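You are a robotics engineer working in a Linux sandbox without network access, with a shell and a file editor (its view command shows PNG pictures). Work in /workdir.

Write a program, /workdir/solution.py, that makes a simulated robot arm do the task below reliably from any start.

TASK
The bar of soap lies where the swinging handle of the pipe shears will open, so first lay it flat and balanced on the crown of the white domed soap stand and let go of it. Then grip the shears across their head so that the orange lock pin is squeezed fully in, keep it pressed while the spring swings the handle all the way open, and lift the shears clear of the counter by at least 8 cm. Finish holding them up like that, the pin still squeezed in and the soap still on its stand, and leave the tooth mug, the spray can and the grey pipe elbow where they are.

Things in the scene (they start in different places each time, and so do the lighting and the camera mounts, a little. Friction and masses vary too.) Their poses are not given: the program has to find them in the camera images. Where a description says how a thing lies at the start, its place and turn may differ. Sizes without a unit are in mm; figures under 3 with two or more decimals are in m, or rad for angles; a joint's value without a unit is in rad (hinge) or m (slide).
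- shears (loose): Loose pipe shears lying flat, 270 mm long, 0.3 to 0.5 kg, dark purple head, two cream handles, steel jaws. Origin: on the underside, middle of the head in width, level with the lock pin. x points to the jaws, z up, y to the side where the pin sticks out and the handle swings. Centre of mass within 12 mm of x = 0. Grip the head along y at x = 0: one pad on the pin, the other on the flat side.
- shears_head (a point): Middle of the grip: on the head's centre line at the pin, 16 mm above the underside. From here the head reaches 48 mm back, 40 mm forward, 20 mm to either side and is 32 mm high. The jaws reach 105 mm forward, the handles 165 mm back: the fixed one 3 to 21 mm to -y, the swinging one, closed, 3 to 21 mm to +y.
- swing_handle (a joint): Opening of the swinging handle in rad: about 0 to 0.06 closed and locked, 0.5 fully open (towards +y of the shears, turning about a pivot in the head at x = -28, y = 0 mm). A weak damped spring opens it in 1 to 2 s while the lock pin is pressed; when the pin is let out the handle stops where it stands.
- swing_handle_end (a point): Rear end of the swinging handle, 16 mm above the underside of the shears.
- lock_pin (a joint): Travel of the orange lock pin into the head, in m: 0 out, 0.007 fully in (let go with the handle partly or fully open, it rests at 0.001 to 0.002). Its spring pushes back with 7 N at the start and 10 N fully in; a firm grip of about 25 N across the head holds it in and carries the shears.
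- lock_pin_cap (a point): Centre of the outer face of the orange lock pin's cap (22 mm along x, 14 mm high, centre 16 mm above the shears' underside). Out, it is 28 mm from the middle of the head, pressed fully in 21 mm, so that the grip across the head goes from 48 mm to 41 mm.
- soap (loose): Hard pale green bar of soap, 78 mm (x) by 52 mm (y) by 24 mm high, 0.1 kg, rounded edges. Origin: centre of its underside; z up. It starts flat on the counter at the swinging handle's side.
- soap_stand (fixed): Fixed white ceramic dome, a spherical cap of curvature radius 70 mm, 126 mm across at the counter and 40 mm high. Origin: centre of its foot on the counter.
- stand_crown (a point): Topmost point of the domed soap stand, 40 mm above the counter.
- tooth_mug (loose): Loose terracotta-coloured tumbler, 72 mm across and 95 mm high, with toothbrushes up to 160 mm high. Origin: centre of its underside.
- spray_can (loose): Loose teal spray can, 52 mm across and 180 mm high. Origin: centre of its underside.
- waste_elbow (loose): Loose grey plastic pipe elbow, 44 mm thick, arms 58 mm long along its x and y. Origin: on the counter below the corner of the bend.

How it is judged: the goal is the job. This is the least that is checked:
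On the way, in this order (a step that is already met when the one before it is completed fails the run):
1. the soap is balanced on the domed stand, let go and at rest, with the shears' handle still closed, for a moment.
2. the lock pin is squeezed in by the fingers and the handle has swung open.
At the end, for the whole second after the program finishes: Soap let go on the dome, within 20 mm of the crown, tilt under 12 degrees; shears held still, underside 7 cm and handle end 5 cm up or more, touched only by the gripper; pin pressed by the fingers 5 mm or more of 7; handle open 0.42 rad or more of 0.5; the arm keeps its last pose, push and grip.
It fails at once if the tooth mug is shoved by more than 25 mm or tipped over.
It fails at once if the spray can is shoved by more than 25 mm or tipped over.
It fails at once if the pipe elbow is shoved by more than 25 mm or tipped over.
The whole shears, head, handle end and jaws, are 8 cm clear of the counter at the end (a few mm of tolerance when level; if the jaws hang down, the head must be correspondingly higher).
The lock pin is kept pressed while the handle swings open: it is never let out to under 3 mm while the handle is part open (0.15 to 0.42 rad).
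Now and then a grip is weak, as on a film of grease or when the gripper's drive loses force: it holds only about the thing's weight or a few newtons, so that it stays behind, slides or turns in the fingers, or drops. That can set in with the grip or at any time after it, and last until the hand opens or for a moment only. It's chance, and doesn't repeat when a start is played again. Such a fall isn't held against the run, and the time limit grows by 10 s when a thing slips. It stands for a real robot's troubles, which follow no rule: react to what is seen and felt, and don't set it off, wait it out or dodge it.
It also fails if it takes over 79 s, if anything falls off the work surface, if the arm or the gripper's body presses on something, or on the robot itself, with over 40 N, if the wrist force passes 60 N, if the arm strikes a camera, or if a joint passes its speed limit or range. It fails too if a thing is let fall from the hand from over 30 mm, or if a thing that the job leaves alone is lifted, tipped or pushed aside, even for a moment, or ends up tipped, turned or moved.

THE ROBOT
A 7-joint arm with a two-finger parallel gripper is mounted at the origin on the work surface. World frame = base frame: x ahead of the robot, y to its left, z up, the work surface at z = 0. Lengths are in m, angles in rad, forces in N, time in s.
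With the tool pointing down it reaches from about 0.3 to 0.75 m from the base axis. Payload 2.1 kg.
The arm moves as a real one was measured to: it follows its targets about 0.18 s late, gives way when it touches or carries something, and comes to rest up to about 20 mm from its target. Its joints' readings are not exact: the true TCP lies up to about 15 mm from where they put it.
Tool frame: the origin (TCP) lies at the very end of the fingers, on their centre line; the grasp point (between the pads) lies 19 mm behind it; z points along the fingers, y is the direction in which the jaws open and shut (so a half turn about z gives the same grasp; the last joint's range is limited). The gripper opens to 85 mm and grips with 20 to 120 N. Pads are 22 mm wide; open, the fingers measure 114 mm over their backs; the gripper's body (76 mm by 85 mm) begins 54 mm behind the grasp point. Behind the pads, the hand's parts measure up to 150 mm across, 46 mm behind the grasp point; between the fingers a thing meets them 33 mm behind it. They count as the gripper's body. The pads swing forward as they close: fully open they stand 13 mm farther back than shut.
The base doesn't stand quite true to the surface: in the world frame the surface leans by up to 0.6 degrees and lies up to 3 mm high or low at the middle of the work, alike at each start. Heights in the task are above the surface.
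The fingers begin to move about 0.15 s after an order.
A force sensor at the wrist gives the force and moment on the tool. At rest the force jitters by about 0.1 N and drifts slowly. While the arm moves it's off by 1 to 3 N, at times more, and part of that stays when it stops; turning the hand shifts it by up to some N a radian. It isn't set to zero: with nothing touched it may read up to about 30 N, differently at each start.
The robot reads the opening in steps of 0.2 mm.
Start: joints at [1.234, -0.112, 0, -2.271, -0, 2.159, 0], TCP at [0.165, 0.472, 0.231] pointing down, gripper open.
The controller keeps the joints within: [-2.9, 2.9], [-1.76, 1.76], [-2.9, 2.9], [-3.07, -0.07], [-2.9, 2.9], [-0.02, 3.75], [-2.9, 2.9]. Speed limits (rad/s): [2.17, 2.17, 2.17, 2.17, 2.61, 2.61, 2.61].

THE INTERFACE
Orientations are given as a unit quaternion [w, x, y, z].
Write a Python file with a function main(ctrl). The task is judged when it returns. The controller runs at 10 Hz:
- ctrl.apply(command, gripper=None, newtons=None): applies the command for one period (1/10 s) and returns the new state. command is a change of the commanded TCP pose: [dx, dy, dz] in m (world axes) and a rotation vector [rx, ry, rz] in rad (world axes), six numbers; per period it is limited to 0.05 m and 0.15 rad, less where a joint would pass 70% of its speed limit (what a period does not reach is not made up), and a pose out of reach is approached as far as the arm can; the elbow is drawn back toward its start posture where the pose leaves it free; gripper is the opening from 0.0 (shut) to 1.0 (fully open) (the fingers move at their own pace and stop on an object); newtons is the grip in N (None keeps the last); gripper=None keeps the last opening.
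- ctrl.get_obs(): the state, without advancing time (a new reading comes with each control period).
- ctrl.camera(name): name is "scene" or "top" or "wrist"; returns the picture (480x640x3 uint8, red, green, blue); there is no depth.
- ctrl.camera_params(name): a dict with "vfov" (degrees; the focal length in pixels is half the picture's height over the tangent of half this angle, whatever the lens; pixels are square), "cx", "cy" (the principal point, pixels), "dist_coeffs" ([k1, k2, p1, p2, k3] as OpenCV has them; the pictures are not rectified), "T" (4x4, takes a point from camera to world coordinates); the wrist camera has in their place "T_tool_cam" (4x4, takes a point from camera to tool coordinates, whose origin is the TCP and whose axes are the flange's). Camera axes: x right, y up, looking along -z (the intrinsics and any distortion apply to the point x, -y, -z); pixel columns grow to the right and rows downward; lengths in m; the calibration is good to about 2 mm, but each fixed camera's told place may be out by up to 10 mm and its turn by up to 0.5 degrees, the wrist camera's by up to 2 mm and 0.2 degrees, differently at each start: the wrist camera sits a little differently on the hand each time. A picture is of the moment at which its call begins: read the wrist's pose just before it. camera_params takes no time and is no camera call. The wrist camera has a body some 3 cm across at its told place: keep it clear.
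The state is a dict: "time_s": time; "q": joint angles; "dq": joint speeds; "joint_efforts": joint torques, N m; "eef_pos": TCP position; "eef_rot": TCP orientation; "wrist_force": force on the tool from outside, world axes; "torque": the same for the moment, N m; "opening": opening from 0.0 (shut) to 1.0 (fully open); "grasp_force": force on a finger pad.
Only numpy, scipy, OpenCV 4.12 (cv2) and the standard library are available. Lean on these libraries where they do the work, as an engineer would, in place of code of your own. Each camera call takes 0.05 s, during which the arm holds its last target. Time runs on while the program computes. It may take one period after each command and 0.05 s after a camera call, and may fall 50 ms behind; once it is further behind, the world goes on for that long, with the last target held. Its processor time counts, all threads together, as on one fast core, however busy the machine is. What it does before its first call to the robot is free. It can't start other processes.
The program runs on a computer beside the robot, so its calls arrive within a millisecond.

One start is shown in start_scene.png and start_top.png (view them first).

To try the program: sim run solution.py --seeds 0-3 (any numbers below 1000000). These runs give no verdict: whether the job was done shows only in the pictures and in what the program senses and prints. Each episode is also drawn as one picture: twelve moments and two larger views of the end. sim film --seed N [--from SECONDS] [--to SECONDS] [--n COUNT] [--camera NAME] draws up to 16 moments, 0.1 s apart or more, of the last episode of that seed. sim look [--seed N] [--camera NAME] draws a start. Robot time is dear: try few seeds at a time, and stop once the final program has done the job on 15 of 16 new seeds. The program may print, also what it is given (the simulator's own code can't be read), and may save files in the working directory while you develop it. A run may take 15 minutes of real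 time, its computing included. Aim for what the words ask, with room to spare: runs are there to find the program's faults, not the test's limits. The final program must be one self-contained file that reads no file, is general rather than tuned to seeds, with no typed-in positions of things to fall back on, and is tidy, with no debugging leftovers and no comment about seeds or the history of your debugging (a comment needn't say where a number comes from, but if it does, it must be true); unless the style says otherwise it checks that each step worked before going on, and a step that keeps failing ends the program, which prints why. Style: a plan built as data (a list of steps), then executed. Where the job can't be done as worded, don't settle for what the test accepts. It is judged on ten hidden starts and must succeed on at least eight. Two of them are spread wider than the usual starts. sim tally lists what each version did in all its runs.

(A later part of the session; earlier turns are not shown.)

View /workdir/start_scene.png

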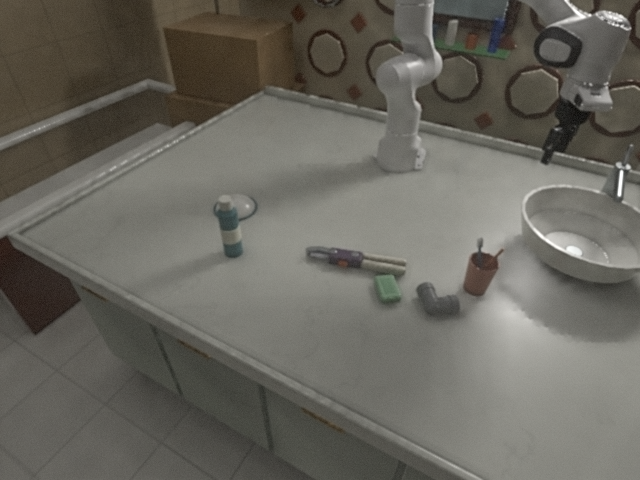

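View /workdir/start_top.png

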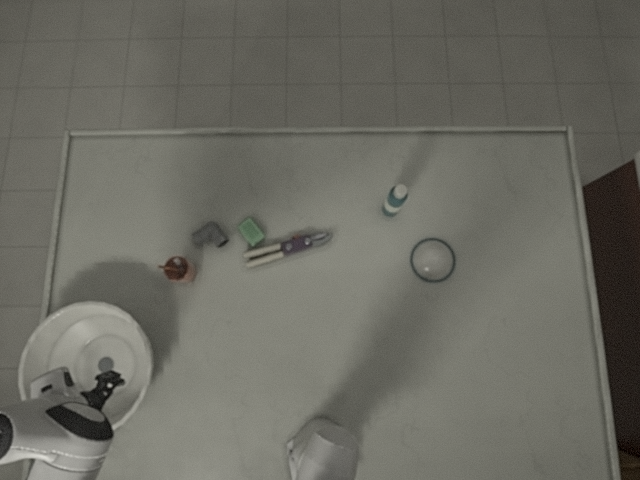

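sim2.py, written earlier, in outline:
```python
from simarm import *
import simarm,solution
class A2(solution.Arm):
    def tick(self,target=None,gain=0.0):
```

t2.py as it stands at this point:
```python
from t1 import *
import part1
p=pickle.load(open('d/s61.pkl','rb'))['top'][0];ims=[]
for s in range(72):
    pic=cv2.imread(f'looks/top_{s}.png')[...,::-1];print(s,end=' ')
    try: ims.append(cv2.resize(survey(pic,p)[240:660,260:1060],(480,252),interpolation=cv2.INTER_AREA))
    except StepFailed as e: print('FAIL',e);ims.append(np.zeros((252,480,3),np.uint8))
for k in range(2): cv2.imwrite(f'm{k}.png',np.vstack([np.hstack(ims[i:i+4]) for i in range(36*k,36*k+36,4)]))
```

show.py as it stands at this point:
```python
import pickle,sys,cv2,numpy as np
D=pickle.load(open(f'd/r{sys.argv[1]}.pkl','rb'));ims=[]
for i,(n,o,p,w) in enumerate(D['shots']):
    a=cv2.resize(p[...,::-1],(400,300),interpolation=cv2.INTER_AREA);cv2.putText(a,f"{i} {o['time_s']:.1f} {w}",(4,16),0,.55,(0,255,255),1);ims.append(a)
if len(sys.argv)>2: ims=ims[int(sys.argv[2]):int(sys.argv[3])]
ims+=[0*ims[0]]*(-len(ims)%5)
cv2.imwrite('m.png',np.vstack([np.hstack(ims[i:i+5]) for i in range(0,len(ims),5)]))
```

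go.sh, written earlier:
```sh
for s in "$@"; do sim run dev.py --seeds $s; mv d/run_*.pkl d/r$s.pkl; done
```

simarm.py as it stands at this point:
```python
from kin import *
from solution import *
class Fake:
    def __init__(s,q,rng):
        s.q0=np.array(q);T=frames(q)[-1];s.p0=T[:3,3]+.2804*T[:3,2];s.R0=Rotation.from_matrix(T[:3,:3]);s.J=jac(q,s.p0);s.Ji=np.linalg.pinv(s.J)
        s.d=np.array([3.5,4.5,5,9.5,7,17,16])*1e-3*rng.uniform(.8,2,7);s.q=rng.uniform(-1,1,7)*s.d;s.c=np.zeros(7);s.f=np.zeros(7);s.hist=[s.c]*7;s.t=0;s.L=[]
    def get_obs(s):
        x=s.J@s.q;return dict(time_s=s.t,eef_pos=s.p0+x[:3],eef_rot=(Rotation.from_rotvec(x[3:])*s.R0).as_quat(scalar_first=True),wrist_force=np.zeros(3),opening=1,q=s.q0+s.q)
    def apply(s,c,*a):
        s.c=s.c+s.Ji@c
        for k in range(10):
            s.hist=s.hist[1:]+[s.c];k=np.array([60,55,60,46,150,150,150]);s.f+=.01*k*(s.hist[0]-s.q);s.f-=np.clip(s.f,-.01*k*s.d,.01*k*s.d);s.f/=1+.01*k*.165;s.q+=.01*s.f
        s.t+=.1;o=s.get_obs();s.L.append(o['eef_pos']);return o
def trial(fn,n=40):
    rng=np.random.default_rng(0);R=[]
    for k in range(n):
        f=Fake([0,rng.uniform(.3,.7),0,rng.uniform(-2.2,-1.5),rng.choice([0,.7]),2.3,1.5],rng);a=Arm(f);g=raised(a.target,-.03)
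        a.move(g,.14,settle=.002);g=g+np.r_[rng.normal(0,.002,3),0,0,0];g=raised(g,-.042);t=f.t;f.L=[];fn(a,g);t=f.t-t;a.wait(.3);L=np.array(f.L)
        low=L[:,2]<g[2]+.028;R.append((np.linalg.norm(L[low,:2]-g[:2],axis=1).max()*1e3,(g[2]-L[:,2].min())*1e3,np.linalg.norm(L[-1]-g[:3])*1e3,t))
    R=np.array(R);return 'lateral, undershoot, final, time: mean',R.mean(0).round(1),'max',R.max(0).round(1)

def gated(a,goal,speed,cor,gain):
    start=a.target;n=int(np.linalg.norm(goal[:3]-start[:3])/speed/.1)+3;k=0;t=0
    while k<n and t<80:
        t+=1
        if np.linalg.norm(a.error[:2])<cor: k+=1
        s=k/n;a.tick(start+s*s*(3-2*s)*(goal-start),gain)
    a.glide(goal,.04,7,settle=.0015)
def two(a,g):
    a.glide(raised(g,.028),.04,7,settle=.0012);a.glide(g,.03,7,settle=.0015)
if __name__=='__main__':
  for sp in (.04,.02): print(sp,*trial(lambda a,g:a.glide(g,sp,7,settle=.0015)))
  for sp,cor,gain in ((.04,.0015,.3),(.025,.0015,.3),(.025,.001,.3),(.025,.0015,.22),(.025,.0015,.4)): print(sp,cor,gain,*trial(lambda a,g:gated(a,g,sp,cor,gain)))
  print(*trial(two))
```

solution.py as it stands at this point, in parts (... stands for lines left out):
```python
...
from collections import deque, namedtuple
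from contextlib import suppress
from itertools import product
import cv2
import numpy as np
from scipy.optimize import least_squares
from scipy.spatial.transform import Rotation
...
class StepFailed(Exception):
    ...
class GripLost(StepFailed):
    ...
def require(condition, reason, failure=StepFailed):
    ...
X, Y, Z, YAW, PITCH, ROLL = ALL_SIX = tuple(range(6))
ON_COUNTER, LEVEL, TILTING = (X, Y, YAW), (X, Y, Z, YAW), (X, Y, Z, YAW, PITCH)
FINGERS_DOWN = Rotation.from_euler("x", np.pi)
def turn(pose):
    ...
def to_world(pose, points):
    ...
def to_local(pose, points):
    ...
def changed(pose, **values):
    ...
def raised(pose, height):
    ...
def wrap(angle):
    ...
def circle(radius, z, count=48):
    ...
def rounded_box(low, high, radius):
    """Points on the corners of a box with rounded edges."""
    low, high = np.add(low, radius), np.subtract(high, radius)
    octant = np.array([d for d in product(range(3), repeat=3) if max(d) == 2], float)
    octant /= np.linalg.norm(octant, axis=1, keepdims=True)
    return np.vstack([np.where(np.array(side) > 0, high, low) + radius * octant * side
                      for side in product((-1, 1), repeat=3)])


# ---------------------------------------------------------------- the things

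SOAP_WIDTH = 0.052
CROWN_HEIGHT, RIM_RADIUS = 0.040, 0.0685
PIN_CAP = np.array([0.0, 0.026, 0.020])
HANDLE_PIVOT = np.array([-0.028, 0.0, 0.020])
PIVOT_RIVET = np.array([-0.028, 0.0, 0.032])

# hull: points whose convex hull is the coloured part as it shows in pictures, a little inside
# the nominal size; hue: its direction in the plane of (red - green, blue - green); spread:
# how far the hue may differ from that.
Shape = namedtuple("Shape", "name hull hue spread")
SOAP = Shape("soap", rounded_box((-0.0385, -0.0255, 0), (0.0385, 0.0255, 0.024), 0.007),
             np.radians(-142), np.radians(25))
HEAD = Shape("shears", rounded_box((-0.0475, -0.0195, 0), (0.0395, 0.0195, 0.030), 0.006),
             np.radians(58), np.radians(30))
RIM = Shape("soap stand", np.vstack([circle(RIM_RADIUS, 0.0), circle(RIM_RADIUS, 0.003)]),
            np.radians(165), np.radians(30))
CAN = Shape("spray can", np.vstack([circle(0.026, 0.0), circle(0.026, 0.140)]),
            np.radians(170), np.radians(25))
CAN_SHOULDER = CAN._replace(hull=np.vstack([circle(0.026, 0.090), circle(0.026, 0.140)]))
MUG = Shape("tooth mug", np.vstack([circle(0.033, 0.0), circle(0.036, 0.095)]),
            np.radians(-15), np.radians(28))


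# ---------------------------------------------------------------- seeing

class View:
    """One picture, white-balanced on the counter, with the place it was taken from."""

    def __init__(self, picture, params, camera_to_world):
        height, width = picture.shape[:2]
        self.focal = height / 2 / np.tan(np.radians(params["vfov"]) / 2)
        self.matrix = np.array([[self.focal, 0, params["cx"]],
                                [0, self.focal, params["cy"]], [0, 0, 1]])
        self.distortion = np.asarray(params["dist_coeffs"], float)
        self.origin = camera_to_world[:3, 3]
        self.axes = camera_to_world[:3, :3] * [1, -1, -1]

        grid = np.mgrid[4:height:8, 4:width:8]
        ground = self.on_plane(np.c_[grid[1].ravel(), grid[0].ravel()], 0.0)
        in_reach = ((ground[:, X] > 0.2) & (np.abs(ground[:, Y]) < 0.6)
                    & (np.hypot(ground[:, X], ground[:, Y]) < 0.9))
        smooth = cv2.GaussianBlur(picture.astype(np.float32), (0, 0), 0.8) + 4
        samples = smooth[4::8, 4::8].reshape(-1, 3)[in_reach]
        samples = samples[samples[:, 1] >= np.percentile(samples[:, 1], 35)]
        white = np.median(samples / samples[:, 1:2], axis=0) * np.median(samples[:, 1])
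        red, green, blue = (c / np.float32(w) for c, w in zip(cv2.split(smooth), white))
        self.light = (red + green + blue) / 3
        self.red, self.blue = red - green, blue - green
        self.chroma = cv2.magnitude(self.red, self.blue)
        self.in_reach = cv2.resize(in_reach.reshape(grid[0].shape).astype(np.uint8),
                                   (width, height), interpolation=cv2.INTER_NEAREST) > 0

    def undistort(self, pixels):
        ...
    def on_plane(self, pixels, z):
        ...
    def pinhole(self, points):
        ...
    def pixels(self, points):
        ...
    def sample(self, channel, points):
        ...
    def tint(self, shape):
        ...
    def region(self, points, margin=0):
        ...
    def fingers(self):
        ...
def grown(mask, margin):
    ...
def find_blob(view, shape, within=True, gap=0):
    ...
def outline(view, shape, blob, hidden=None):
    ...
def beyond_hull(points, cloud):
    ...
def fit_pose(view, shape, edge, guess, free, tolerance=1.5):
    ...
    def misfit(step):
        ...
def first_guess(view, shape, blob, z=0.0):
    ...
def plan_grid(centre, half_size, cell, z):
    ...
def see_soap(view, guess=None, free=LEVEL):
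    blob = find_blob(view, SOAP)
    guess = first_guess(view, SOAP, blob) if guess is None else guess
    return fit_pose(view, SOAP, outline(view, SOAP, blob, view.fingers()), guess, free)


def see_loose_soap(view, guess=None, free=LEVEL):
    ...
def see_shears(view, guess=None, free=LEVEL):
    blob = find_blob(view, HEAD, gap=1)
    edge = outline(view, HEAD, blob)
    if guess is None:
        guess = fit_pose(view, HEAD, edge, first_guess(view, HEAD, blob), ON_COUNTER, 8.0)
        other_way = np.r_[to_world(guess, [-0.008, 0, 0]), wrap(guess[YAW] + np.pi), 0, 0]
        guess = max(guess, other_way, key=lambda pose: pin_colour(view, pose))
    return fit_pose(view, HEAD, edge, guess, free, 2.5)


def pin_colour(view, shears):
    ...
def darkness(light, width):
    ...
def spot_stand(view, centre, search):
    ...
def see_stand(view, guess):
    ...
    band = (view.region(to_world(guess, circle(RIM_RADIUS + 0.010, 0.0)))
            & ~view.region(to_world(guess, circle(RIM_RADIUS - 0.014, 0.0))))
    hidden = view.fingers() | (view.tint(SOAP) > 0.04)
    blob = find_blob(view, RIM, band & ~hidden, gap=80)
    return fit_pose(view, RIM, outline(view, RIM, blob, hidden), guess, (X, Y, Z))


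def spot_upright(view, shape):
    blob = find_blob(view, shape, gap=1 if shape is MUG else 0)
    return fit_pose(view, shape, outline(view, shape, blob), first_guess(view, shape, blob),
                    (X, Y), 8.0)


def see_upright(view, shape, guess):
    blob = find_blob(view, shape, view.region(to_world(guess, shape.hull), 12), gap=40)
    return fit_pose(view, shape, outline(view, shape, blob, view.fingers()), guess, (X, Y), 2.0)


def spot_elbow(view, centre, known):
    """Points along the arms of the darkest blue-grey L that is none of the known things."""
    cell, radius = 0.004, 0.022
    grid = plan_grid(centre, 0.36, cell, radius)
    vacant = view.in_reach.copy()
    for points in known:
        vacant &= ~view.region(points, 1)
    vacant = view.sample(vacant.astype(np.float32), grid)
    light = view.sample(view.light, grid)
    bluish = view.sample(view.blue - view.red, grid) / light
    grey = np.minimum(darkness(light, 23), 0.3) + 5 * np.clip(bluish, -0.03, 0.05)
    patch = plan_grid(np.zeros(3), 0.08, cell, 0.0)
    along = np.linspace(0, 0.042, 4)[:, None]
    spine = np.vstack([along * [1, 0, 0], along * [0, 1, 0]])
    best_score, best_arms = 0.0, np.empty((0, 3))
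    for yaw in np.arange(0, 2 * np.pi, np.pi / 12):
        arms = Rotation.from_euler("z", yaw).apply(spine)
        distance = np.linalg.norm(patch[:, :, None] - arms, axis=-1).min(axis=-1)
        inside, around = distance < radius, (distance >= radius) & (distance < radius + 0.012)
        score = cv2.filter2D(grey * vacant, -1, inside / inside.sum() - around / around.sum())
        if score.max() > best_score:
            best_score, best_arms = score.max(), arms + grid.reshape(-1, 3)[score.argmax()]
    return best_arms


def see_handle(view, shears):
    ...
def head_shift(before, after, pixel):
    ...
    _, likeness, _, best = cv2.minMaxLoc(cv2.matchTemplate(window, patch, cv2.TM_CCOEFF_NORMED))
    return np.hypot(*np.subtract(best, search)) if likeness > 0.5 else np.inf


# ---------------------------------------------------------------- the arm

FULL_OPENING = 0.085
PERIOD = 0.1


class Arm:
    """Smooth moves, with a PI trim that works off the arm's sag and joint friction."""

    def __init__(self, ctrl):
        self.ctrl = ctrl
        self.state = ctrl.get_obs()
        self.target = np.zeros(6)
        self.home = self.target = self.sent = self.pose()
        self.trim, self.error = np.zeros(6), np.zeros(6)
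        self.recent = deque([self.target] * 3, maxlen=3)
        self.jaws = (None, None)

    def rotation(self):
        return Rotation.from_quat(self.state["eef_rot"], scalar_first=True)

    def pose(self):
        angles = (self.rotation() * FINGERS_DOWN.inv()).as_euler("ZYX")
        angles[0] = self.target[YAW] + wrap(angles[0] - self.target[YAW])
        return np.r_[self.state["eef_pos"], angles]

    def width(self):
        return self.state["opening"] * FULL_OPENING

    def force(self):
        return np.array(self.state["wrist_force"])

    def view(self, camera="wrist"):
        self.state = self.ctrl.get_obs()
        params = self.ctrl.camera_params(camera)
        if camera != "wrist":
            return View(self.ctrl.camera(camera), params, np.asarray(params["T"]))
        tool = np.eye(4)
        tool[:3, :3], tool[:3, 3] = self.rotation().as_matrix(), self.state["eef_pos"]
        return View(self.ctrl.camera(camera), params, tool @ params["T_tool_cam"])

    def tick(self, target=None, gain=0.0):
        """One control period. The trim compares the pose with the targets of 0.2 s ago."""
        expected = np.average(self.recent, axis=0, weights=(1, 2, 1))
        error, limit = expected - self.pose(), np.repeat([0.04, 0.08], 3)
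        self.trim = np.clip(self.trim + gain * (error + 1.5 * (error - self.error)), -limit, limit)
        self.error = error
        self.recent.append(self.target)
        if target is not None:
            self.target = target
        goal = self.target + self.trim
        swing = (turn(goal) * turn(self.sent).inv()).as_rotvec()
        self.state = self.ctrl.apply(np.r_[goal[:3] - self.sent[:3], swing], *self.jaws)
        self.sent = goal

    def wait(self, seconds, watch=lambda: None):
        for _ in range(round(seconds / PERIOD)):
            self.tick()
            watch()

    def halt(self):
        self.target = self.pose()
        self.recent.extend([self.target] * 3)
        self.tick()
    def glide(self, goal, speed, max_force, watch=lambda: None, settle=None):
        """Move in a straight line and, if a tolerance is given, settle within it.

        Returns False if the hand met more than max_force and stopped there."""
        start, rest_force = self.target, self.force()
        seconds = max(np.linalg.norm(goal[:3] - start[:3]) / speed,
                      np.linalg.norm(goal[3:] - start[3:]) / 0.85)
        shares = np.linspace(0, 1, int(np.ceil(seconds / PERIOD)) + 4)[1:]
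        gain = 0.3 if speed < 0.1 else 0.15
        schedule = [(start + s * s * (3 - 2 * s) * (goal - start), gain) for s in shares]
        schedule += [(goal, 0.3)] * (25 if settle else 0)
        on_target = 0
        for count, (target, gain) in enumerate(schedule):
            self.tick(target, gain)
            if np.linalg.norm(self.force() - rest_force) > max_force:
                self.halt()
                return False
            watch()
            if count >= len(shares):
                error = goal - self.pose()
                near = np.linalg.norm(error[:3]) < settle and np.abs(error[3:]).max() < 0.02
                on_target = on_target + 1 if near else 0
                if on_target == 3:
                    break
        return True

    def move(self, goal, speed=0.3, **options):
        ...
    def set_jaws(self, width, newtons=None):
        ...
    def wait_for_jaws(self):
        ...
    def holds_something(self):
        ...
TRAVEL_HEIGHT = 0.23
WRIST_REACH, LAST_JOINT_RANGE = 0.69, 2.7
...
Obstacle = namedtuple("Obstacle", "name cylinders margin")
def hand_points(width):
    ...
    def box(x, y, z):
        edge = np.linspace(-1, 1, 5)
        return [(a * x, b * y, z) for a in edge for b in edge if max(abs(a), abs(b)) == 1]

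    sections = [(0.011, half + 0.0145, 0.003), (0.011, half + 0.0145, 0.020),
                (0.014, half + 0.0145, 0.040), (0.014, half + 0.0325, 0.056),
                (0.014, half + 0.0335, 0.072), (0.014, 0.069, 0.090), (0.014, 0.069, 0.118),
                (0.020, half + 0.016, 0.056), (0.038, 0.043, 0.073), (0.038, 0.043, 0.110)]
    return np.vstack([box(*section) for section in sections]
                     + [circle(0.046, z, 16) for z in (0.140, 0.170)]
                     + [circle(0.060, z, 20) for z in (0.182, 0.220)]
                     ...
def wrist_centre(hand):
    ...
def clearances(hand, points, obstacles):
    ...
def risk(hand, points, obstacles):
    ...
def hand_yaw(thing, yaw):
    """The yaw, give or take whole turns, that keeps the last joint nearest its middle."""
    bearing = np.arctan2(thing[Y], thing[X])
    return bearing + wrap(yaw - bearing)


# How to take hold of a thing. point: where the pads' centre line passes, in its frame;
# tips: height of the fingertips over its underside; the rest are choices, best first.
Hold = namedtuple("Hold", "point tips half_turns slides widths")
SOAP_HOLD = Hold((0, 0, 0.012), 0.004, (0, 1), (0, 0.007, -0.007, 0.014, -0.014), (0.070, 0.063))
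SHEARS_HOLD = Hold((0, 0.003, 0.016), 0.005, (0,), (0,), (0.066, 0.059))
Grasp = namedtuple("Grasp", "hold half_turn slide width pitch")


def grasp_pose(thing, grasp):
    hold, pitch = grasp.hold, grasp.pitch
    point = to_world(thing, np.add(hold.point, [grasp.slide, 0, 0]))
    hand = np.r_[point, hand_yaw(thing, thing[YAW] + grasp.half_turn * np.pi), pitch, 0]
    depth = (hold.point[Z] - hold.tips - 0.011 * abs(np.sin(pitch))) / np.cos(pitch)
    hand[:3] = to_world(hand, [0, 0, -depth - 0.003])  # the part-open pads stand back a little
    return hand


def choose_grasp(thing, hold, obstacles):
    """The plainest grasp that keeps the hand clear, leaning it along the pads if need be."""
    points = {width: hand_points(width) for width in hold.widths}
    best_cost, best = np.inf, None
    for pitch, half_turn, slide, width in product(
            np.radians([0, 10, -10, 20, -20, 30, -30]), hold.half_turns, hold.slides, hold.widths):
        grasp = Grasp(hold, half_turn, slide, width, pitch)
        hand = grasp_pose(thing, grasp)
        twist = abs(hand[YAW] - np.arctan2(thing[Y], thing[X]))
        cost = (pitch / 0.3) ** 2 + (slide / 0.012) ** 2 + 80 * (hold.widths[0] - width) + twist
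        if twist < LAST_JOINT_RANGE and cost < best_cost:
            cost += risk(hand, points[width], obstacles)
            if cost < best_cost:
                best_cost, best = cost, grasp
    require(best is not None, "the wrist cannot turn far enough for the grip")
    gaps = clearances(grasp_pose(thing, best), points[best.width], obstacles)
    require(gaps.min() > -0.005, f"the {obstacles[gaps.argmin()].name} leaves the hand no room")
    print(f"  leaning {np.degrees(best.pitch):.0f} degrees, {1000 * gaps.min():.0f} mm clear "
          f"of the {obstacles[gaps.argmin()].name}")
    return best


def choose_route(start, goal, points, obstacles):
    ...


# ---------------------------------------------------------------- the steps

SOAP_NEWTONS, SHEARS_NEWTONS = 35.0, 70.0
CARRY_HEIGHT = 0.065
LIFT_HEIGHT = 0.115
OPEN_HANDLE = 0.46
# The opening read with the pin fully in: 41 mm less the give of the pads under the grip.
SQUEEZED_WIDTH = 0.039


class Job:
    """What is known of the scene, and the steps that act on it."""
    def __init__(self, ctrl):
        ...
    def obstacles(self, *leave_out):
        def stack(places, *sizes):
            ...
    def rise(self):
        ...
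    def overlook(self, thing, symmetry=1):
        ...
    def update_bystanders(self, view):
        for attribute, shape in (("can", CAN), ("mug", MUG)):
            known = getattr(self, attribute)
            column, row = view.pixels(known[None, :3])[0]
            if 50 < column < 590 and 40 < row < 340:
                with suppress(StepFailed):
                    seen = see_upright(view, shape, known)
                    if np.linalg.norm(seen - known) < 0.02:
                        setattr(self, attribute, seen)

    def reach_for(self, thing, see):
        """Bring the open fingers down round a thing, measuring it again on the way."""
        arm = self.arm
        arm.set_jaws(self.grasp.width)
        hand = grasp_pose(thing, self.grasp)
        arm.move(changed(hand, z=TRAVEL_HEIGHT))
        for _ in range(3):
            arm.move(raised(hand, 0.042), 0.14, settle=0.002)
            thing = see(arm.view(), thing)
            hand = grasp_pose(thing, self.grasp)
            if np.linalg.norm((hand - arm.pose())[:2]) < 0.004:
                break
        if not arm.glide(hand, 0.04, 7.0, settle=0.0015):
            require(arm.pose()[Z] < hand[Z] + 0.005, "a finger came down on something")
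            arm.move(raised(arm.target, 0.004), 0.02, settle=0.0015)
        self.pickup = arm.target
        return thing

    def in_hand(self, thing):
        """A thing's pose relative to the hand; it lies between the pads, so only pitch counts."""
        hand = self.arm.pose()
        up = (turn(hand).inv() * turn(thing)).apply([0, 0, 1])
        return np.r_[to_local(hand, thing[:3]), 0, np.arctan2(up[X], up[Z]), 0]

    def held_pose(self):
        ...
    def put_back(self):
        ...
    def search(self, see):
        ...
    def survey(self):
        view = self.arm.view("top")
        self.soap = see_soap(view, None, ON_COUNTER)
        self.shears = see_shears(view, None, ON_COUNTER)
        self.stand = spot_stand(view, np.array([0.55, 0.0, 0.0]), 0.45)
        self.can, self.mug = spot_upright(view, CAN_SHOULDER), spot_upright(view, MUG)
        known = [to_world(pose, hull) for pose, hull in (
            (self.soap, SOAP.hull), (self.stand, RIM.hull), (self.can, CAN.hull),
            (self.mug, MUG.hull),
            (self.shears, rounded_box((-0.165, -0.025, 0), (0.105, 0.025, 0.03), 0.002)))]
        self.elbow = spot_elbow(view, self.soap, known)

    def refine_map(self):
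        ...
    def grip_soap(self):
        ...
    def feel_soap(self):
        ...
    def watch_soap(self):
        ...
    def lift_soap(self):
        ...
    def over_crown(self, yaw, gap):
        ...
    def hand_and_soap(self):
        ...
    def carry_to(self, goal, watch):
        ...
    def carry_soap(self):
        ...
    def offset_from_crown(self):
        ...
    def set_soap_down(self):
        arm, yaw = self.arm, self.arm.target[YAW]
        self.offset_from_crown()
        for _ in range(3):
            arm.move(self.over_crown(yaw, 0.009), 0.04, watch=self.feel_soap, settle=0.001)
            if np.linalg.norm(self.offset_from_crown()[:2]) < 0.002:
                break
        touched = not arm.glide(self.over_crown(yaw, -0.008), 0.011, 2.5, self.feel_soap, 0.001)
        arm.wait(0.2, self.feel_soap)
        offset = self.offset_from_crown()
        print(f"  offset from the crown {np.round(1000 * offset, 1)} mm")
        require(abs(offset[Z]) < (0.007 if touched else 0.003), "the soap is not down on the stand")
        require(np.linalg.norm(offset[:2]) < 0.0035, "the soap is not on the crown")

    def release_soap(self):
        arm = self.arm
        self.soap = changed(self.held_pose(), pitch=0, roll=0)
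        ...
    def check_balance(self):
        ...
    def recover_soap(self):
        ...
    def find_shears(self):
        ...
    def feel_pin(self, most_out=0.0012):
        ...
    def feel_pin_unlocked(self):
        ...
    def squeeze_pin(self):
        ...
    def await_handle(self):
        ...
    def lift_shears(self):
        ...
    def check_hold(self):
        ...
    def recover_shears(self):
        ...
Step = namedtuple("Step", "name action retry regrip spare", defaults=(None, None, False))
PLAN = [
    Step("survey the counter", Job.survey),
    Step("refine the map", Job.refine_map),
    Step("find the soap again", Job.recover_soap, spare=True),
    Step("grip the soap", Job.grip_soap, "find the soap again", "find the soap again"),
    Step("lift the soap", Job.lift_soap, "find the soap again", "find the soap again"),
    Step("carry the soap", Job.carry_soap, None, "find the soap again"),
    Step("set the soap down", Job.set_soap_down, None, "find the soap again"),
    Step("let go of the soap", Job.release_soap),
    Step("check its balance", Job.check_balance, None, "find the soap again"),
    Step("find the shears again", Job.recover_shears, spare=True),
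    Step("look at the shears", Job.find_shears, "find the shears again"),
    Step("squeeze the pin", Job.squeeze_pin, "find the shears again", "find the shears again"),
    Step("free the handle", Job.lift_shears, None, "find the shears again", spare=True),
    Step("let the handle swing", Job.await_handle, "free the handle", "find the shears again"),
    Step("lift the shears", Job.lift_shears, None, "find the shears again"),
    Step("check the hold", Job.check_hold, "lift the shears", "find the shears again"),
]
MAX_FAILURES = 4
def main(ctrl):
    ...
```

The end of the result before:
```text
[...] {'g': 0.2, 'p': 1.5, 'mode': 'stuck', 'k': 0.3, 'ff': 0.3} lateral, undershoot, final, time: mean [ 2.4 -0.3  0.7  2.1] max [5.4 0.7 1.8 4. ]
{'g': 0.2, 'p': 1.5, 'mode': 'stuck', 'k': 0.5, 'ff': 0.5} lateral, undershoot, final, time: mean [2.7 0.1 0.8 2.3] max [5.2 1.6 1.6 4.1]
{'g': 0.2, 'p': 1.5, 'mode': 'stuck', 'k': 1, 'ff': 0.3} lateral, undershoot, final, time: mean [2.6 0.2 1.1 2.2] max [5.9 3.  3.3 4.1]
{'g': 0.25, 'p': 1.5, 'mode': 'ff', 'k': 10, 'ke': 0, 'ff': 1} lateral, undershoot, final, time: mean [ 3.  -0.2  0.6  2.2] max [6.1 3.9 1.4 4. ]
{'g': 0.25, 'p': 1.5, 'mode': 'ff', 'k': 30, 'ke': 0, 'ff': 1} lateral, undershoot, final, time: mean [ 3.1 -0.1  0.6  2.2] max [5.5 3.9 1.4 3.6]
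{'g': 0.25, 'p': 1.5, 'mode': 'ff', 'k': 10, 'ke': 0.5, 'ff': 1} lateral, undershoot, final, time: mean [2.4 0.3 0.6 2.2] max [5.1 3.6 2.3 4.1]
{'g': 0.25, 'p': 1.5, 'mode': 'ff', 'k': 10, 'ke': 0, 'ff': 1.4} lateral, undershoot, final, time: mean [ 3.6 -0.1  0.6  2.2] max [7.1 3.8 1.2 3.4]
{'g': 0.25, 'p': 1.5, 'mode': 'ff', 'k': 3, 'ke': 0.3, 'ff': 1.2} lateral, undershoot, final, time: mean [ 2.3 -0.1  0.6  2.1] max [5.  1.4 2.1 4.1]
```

```bash
cd /workdir; sed -i 's/g=g+np.r_\[rng.normal(0,.002,3),0,0,0\];g=raised/g=g+np.r_[rng.normal(0,.003,3),0,0,0];a.move(g,.14,settle=.002);g=raised/' simarm.py; python3 simarm.py; python3 sim2.py
```

```text
0.04 lateral, undershoot, final, time: mean [ 4.1 -0.   0.6  2. ] max [9.5 2.1 1.3 3.7]
0.02 lateral, undershoot, final, time: mean [ 3.2 -0.1  0.5  2.8] max [8.6 2.1 1.1 4.1]
0.04 0.0015 0.3 lateral, undershoot, final, time: mean [4.1 0.6 0.8 3.2] max [10.6  3.6  1.8  6.2]
0.025 0.0015 0.3 lateral, undershoot, final, time: mean [ 3.4 -0.   0.3  3.8] max [10.1  1.   1.   6.6]
0.025 0.001 0.3 lateral, undershoot, final, time: mean [3.2 0.2 0.4 4.9] max [9.7 1.  1.2 8.5]
0.025 0.0015 0.22 lateral, undershoot, final, time: mean [ 3.5 -0.1  0.3  4.2] max [10.3  0.8  1.   8.1]
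0.025 0.0015 0.4 lateral, undershoot, final, time: mean [3.2 0.3 0.6 3.7] max [9.  1.9 1.3 6.8]
lateral, undershoot, final, time: mean [ 3.2 -0.4  0.6  4.1] max [8.2 1.6 1.3 5.5]
{'g': 0.3, 'p': 1.5} lateral, undershoot, final, time: mean [3.6 0.  0.5 2. ] max [9.1 1.6 1.1 3.7]
{'g': 0.3, 'p': 0.7} lateral, undershoot, final, time: mean [ 4.6 -0.1  0.9  2.4] max [9.8 2.1 2.5 4.1]
{'g': 0.2, 'p': 1.5} lateral, undershoot, final, time: mean [ 3.8 -0.4  0.9  2.2] max [9.3 1.6 2.  4. ]
{'g': 0.2, 'p': 3} lateral, undershoot, final, time: mean [ 3.1 -0.2  0.8  2.3] max [7.6 1.4 2.1 4. ]
{'g': 0.4, 'p': 1.5} lateral, undershoot, final, time: mean [4.2 0.7 0.8 2.4] max [11.2  2.3  2.1  4.1]
{'g': 0.12, 'p': 3} lateral, undershoot, final, time: mean [ 3.2 -0.4  1.   2.7] max [7.9 1.6 2.7 4.1]
{'g': 0.3, 'p': 1.5, 'w': (2, 1, 0)} lateral, undershoot, final, time: mean [ 3.2 -0.3  0.6  2.3] max [8.  1.2 1.3 4. ]
{'g': 0.2, 'p': 1.5, 'mode': 'stuck', 'k': 0.3, 'ff': 0.3} lateral, undershoot, final, time: mean [ 2.9 -0.2  0.7  2. ] max [8.6 1.7 1.6 3. ]
{'g': 0.2, 'p': 1.5, 'mode': 'stuck', 'k': 0.5, 'ff': 0.5} lateral, undershoot, final, time: mean [2.9 0.2 0.8 2.3] max [9.7 1.5 2.1 4. ]
{'g': 0.2, 'p': 1.5, 'mode': 'stuck', 'k': 1, 'ff': 0.3} lateral, undershoot, final, time: mean [3.  0.3 1.2 2.2] max [5.4 2.9 3.5 4.1]
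{'g': 0.25, 'p': 1.5, 'mode': 'ff', 'k': 10, 'ke': 0, 'ff': 1} lateral, undershoot, final, time: mean [ 2.9 -0.2  0.6  2.2] max [8.7 0.9 2.2 4. ]
{'g': 0.25, 'p': 1.5, 'mode': 'ff', 'k': 30, 'ke': 0, 'ff': 1} lateral, undershoot, final, time: mean [ 2.9 -0.2  0.6  2.1] max [8.3 0.8 1.6 4. ]
{'g': 0.25, 'p': 1.5, 'mode': 'ff', 'k': 10, 'ke': 0.5, 'ff': 1} lateral, undershoot, final, time: mean [1.8 0.1 0.5 2.1] max [4.2 2.9 2.1 4. ]
{'g': 0.25, 'p': 1.5, 'mode': 'ff', 'k': 10, 'ke': 0, 'ff': 1.4} lateral, undershoot, final, time: mean [ 5.1 -0.   0.7  2.4] max [11.   1.3  1.8  4. ]
{'g': 0.25, 'p': 1.5, 'mode': 'ff', 'k': 3, 'ke': 0.3, 'ff': 1.2} lateral, undershoot, final, time: mean [ 1.9 -0.1  0.6  2. ] max [4.7 1.6 1.4 3.9]
```

```bash
cd /workdir; sed -i 's/rng.uniform(.8,2,7)/rng.uniform(.65,2,7)/' simarm.py; cat > sim3.py <<'E'
from sim2 import *
from multiprocessing import Pool
import itertools
def f(c):
    CFG.clear();CFG.update(c);r=trial(lambda a,g:a.glide(g,c.get('v',.03),7,settle=.0015),40);return c,r[1],r[3]
C=[dict(g=g,p=p,mode='ff',k=k,ke=ke,ff=ff,w=w) for (g,p),(k,ke),ff,w in itertools.product(((.25,1.5),(.17,2.5)),((2,.25),(4,.25),(4,.5),(8,.4)),(1,1.25),((1,2,1),(1,1,0)))]
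for c,m,x in sorted(Pool(4).map(f,C),key=lambda r:r[1][0]+r[2][0]/2+r[2][1]/3+r[2][2]/2)[:14]: print(c,m,x)
print(f(dict(g=.3,p=1.5)))
E
python3 sim3.py
```

```text
{'g': 0.17, 'p': 2.5, 'mode': 'ff', 'k': 4, 'ke': 0.25, 'ff': 1.25, 'w': (1, 1, 0)} [ 1.6 -0.7  0.8  2.3] [4.6 0.3 1.2 4.2]
{'g': 0.17, 'p': 2.5, 'mode': 'ff', 'k': 2, 'ke': 0.25, 'ff': 1, 'w': (1, 1, 0)} [ 1.6 -0.8  0.9  2.3] [4.5 0.1 1.6 4.2]
{'g': 0.17, 'p': 2.5, 'mode': 'ff', 'k': 8, 'ke': 0.4, 'ff': 1.25, 'w': (1, 1, 0)} [ 1.5 -0.6  0.9  2.3] [3.8 1.  1.9 3.9]
{'g': 0.17, 'p': 2.5, 'mode': 'ff', 'k': 4, 'ke': 0.5, 'ff': 1, 'w': (1, 1, 0)} [ 1.5 -0.7  0.9  2.3] [4.5 0.7 1.7 4.2]
{'g': 0.17, 'p': 2.5, 'mode': 'ff', 'k': 2, 'ke': 0.25, 'ff': 1.25, 'w': (1, 1, 0)} [ 1.7 -0.7  0.9  2.3] [4.  0.4 2.  4.2]
{'g': 0.17, 'p': 2.5, 'mode': 'ff', 'k': 4, 'ke': 0.5, 'ff': 1.25, 'w': (1, 1, 0)} [ 1.5 -0.6  0.9  2.3] [4.  2.3 1.2 3.7]
{'g': 0.17, 'p': 2.5, 'mode': 'ff', 'k': 8, 'ke': 0.4, 'ff': 1, 'w': (1, 1, 0)} [ 1.6 -0.7  1.   2.3] [4.6 0.5 1.7 4.2]
{'g': 0.17, 'p': 2.5, 'mode': 'ff', 'k': 4, 'ke': 0.5, 'ff': 1, 'w': (1, 2, 1)} [ 1.6 -0.1  0.5  2.2] [4.5 0.8 1.8 4.2]
{'g': 0.25, 'p': 1.5, 'mode': 'ff', 'k': 2, 'ke': 0.25, 'ff': 1, 'w': (1, 2, 1)} [ 1.8 -0.1  0.4  2.1] [4.6 1.3 1.  3.4]
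{'g': 0.17, 'p': 2.5, 'mode': 'ff', 'k': 4, 'ke': 0.25, 'ff': 1.25, 'w': (1, 2, 1)} [ 1.8 -0.2  0.6  2.2] [4.3 1.  1.5 4.2]
{'g': 0.17, 'p': 2.5, 'mode': 'ff', 'k': 4, 'ke': 0.25, 'ff': 1, 'w': (1, 1, 0)} [ 1.6 -0.8  0.9  2.3] [4.6 0.1 2.3 4.2]
{'g': 0.17, 'p': 2.5, 'mode': 'ff', 'k': 4, 'ke': 0.5, 'ff': 1.25, 'w': (1, 2, 1)} [ 1.6 -0.1  0.6  2.2] [4.3 1.5 1.7 3.8]
{'g': 0.17, 'p': 2.5, 'mode': 'ff', 'k': 4, 'ke': 0.25, 'ff': 1, 'w': (1, 2, 1)} [ 1.7 -0.2  0.6  2.2] [4.7 0.9 1.6 4.2]
{'g': 0.17, 'p': 2.5, 'mode': 'ff', 'k': 8, 'ke': 0.4, 'ff': 1.25, 'w': (1, 2, 1)} [ 1.6 -0.1  0.5  2.3] [3.9 1.8 2.  4.2]
({'g': 0.3, 'p': 1.5}, array([3.5, 0. , 0.5, 2.2]), array([9.2, 1.7, 1.4, 3.8]))
```

```bash
cd /workdir; python3 - <<'E'
s=open('part2.py').read()
def between(a,b,new):
    global s
    i=s.index(a);j=s.index(b,i);s=s[:i]+new+s[j:]
between("PERIOD = 0.1","    def __init__",'''PERIOD = 0.1
# The arm's links in Craig's convention (a, d, twist in quarter turns), and how far each
# joint's target has to lead before the joint overcomes its friction.
LINKS = [(0, 0.333, 0), (0, 0, -1), (0, 0.316, 1), (0.0825, 0, 1), (-0.0825, 0.384, -1),
         (0, 0, 1), (0.088, 0, 1)]
JOINT_SLACK = np.array([0.004, 0.005, 0.006, 0.011, 0.008, 0.019, 0.018])


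def jacobian(joints, hand):
    """How the six numbers of the hand's pose change with each joint."""
    origin, axes, columns = np.zeros(3), Rotation.identity(), []
    for (a, d, twist), angle in zip(LINKS, joints):
        origin = origin + axes.apply([a, 0, 0])
        axes = axes * Rotation.from_euler("XZ", [twist * np.pi / 2, angle])
        axis = axes.apply([0, 0, 1])
        origin = origin + d * axis
        columns.append(np.r_[np.cross(axis, hand[:3] - origin), axis])
    matrix = np.transpose(columns)
    angle_axes = [[0, 0, 1], [-np.sin(hand[YAW]), np.cos(hand[YAW]), 0], turn(hand).apply([1, 0, 0])]
    matrix[3:] = np.linalg.solve(np.transpose(angle_axes), matrix[3:])
    return matrix


class Arm:
    """Smooth moves, with a trim that works off the arm's sag and joint friction."""

''')
s=s.replace("        self.recent = deque(","        self.lead = np.zeros(7)\n        self.recent = deque(")
between("    def tick","        goal = self.target + self.trim",'''    def tick(self, target=None, gain=0.0):
        """One control period; with a gain, the trim is updated.

        A PI term compares the pose with the targets of 0.2 s ago, and each joint is led
        through its slack in the direction in which it has to go."""
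        target = self.target if target is None else target
        pose = self.pose()
        error = np.average(self.recent, axis=0, weights=(1, 2, 1)) - pose
        if gain:
            matrix = jacobian(self.state["q"], pose)
            wanted = np.linalg.pinv(matrix) @ (4 * (target - self.target) + 0.4 * error)
            lead = np.clip(self.lead + wanted, -JOINT_SLACK, JOINT_SLACK)
            change = gain * (error + 2 * (error - self.error)) + matrix @ (lead - self.lead)
            limit = np.repeat([0.05, 0.1], 3)
            self.trim, self.lead = np.clip(self.trim + change, -limit, limit), lead
        self.recent.append(self.target)
        self.target, self.error = target, error
''')
s=s.replace("gain = 0.3 if speed < 0.1 else 0.15","gain = 0.2 if speed < 0.15 else 0.12").replace("[(goal, 0.3)]","[(goal, 0.2)]")
between("        for _ in range(3):\n            arm.move(raised(hand","    def in_hand",'''        for _ in range(3):
            arm.move(raised(hand, 0.052), 0.13, settle=0.003)
            thing = see(arm.view(), thing)
            hand = grasp_pose(thing, self.grasp)
            arm.move(raised(hand, 0.034), 0.035)
            if not arm.glide(hand, 0.03, 4.5, settle=0.0015):
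                if arm.pose()[Z] > hand[Z] + 0.004:
                    print("  a finger came down on something")
                    continue
                arm.move(raised(arm.target, 0.004), 0.02, settle=0.0015)
            self.pickup = arm.target
            return thing
        raise StepFailed("the fingers do not get down on both sides")

''')
s=s.replace("OPEN_HANDLE = 0.46","OPEN_HANDLE = 0.445")
s=s.replace("CAN_SHOULDER","CAN")
s=s.replace('''Hold = namedtuple("Hold", "point tips half_turns slides widths")
SOAP_HOLD = Hold((0, 0, 0.012), 0.004, (0, 1), (0, 0.007, -0.007, 0.014, -0.014), (0.070, 0.063))
SHEARS_HOLD = Hold((0, 0.003, 0.016), 0.005, (0,), (0,), (0.066, 0.059))
Grasp = namedtuple("Grasp", "hold half_turn slide width pitch")''','''Hold = namedtuple("Hold", "point tips half_turns slides widths rolls")
SOAP_HOLD = Hold((0, 0, 0.012), 0.004, (0, 1), (0, 0.007, -0.007, 0.014, -0.014),
                 (0.070, 0.063), (0, 0.1, -0.1))
SHEARS_HOLD = Hold((0, 0.004, 0.016), 0.005, (0,), (0,), (0.070, 0.065, 0.060), (0,))
PITCHES = np.radians([0, 10, -10, 20, -20, 30, -30])
Grasp = namedtuple("Grasp", "hold pitch half_turn slide width roll")''')
s=s.replace("grasp.half_turn * np.pi), pitch, 0]\n    depth = (hold.point[Z] - hold.tips - 0.011 * abs(np.sin(pitch))) / np.cos(pitch)","grasp.half_turn * np.pi), pitch, grasp.roll]\n    corner = 0.011 * abs(np.sin(pitch)) + grasp.width / 2 * abs(np.sin(grasp.roll))\n    depth = (hold.point[Z] - hold.tips - corner) / np.cos(pitch)")
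between("    for pitch, half_turn, slide, width in product(","        if twist < LAST",'''    for choice in product(PITCHES, hold.half_turns, hold.slides, hold.widths, hold.rolls):
        grasp = Grasp(hold, *choice)
        bearing = np.arctan2(thing[Y], thing[X])
        twist = abs(wrap(thing[YAW] + grasp.half_turn * np.pi - bearing))
        cost = ((grasp.pitch / 0.3) ** 2 + (grasp.roll / 0.06) ** 2 + (grasp.slide / 0.012) ** 2
                + 120 * (hold.widths[0] - grasp.width) + twist)
''')
s=s.replace("cost += risk(hand, points[width], obstacles)","cost += risk(grasp_pose(thing, grasp), points[grasp.width], obstacles)")
s=s.replace("leaning it along the pads if need be","leaning it if need be")
s=s.replace('''    print(f"  leaning {np.degrees(best.pitch):.0f} degrees, {1000 * gaps.min():.0f} mm clear "
          f"of the {obstacles[gaps.argmin()].name}")''','''    print(f"  pitch {np.degrees(best.pitch):.0f} and roll {np.degrees(best.roll):.0f} degrees, "
          f"{1000 * gaps.min():.0f} mm clear of the {obstacles[gaps.argmin()].name}")''')
s=s.replace("[circle(0.060, z, 20) for z in (0.182, 0.220)]","[circle(0.050, z, 20) for z in (0.182, 0.220)]")
open('part2.py','w').write(s)
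s=open('part1.py').read()
between('CAN = Shape','MUG = Shape','''CAN = Shape("spray can", np.vstack([circle(0.026, 0.088), circle(0.026, 0.134)]),  # upper band
            np.radians(170), np.radians(25))
''')
s=s.replace('''    return fit_pose(view, SOAP, outline(view, SOAP, blob, view.fingers()), guess, free)''','''    edge = outline(view, SOAP, blob, view.fingers())
    return fit_pose(view, SOAP, edge, guess, free, 1.5 if Z in free else 3.0)''')
s=s.replace("return fit_pose(view, HEAD, edge, guess, free, 2.5)","return fit_pose(view, HEAD, edge, guess, free, 3.0)")
between("def spot_upright","def spot_elbow",'''def see_upright(view, shape, guess=None):
    """The can or the mug, anywhere or near a guess."""
    within = True if guess is None else view.region(to_world(guess, shape.hull), 10)
    blob = find_blob(view, shape, within, gap=1 if shape is MUG else 0)
    edge = outline(view, shape, blob)
    if guess is None:
        return fit_pose(view, shape, edge, first_guess(view, shape, blob), (X, Y), 8.0)
    return fit_pose(view, shape, edge, guess, (X, Y), 3.5)


''')
open('part1.py','w').write(s)
s=open('part2.py').read()
s=s.replace("spot_upright","see_upright").replace("(self.can, CAN.hull),\n            (self.mug, MUG.hull),","(self.mug, MUG.hull),\n            (self.can, np.vstack([CAN.hull, circle(0.026, 0.0)])),").replace("np.linalg.norm(seen - known) < 0.02","np.linalg.norm(seen - known) < 0.012")
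open('part2.py','w').write(s)
E
cat part1.py part2.py > solution.py; sed -i 's/spot_upright/see_upright/g;s/CAN_SHOULDER/CAN/g' t1.py; python3 t2.py | grep FAIL
python3 -c "
from simarm import *
print(*trial(lambda a,g:a.glide(g,.03,7,settle=.0015)))" && sh go.sh 7; python3 show.py 7
```

View /workdir/m.png

```text
lateral, undershoot, final, time: mean [ 1.6 -0.1  0.5  2.2] max [3.8 1.9 1.3 3.7]
seed 7: ran (66.93 s, 0.23 s of it while the program computed)
  peaks (forces smoothed over 0.04 s; joint_speed as a share of its limit): {'wrist_N': 10.39, 'joint_speed': 0.45}
  printed:
      0.0 s  survey the counter
      0.0 s  refine the map
      3.1 s  grip the soap
      pitch -30 and roll -6 degrees, 5 mm clear of the shears
      9.9 s  lift the soap
      failed: the soap has slid or turned too far in the hand
     11.3 s  find the soap again
     17.0 s  grip the soap
      pitch -30 and roll -6 degrees, 6 mm clear of the shears
     23.7 s  lift the soap
      failed: the fingers are 32 mm apart, not on the soap
     24.5 s  find the soap again
     28.8 s  grip the soap
      pitch 0 and roll -6 degrees, 4 mm clear of the spray can
     34.6 s  lift the soap
     36.0 s  carry the soap
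     40.5 s  set the soap down
      offset from the crown [-1.  -0.5  1.4] mm
     45.7 s  let go of the soap
     47.3 s  check its balance
      1.5 mm from the crown, tilted 3.6 degrees
     48.3 s  look at the shears
     52.3 s  squeeze the pin
      pitch 30 and roll 0 degrees, 10 mm clear of the spray can
     60.6 s  let the handle swing
      handle open 0.50 rad
     62.0 s  lift the shears
     64.4 s  check the hold
      110 mm up, handle open 0.50 rad, fingers 38.7 mm apart
     65.4 s  done
seed 7 drawn, picture: /workdir/pics/film_16_7.png
1 run
```

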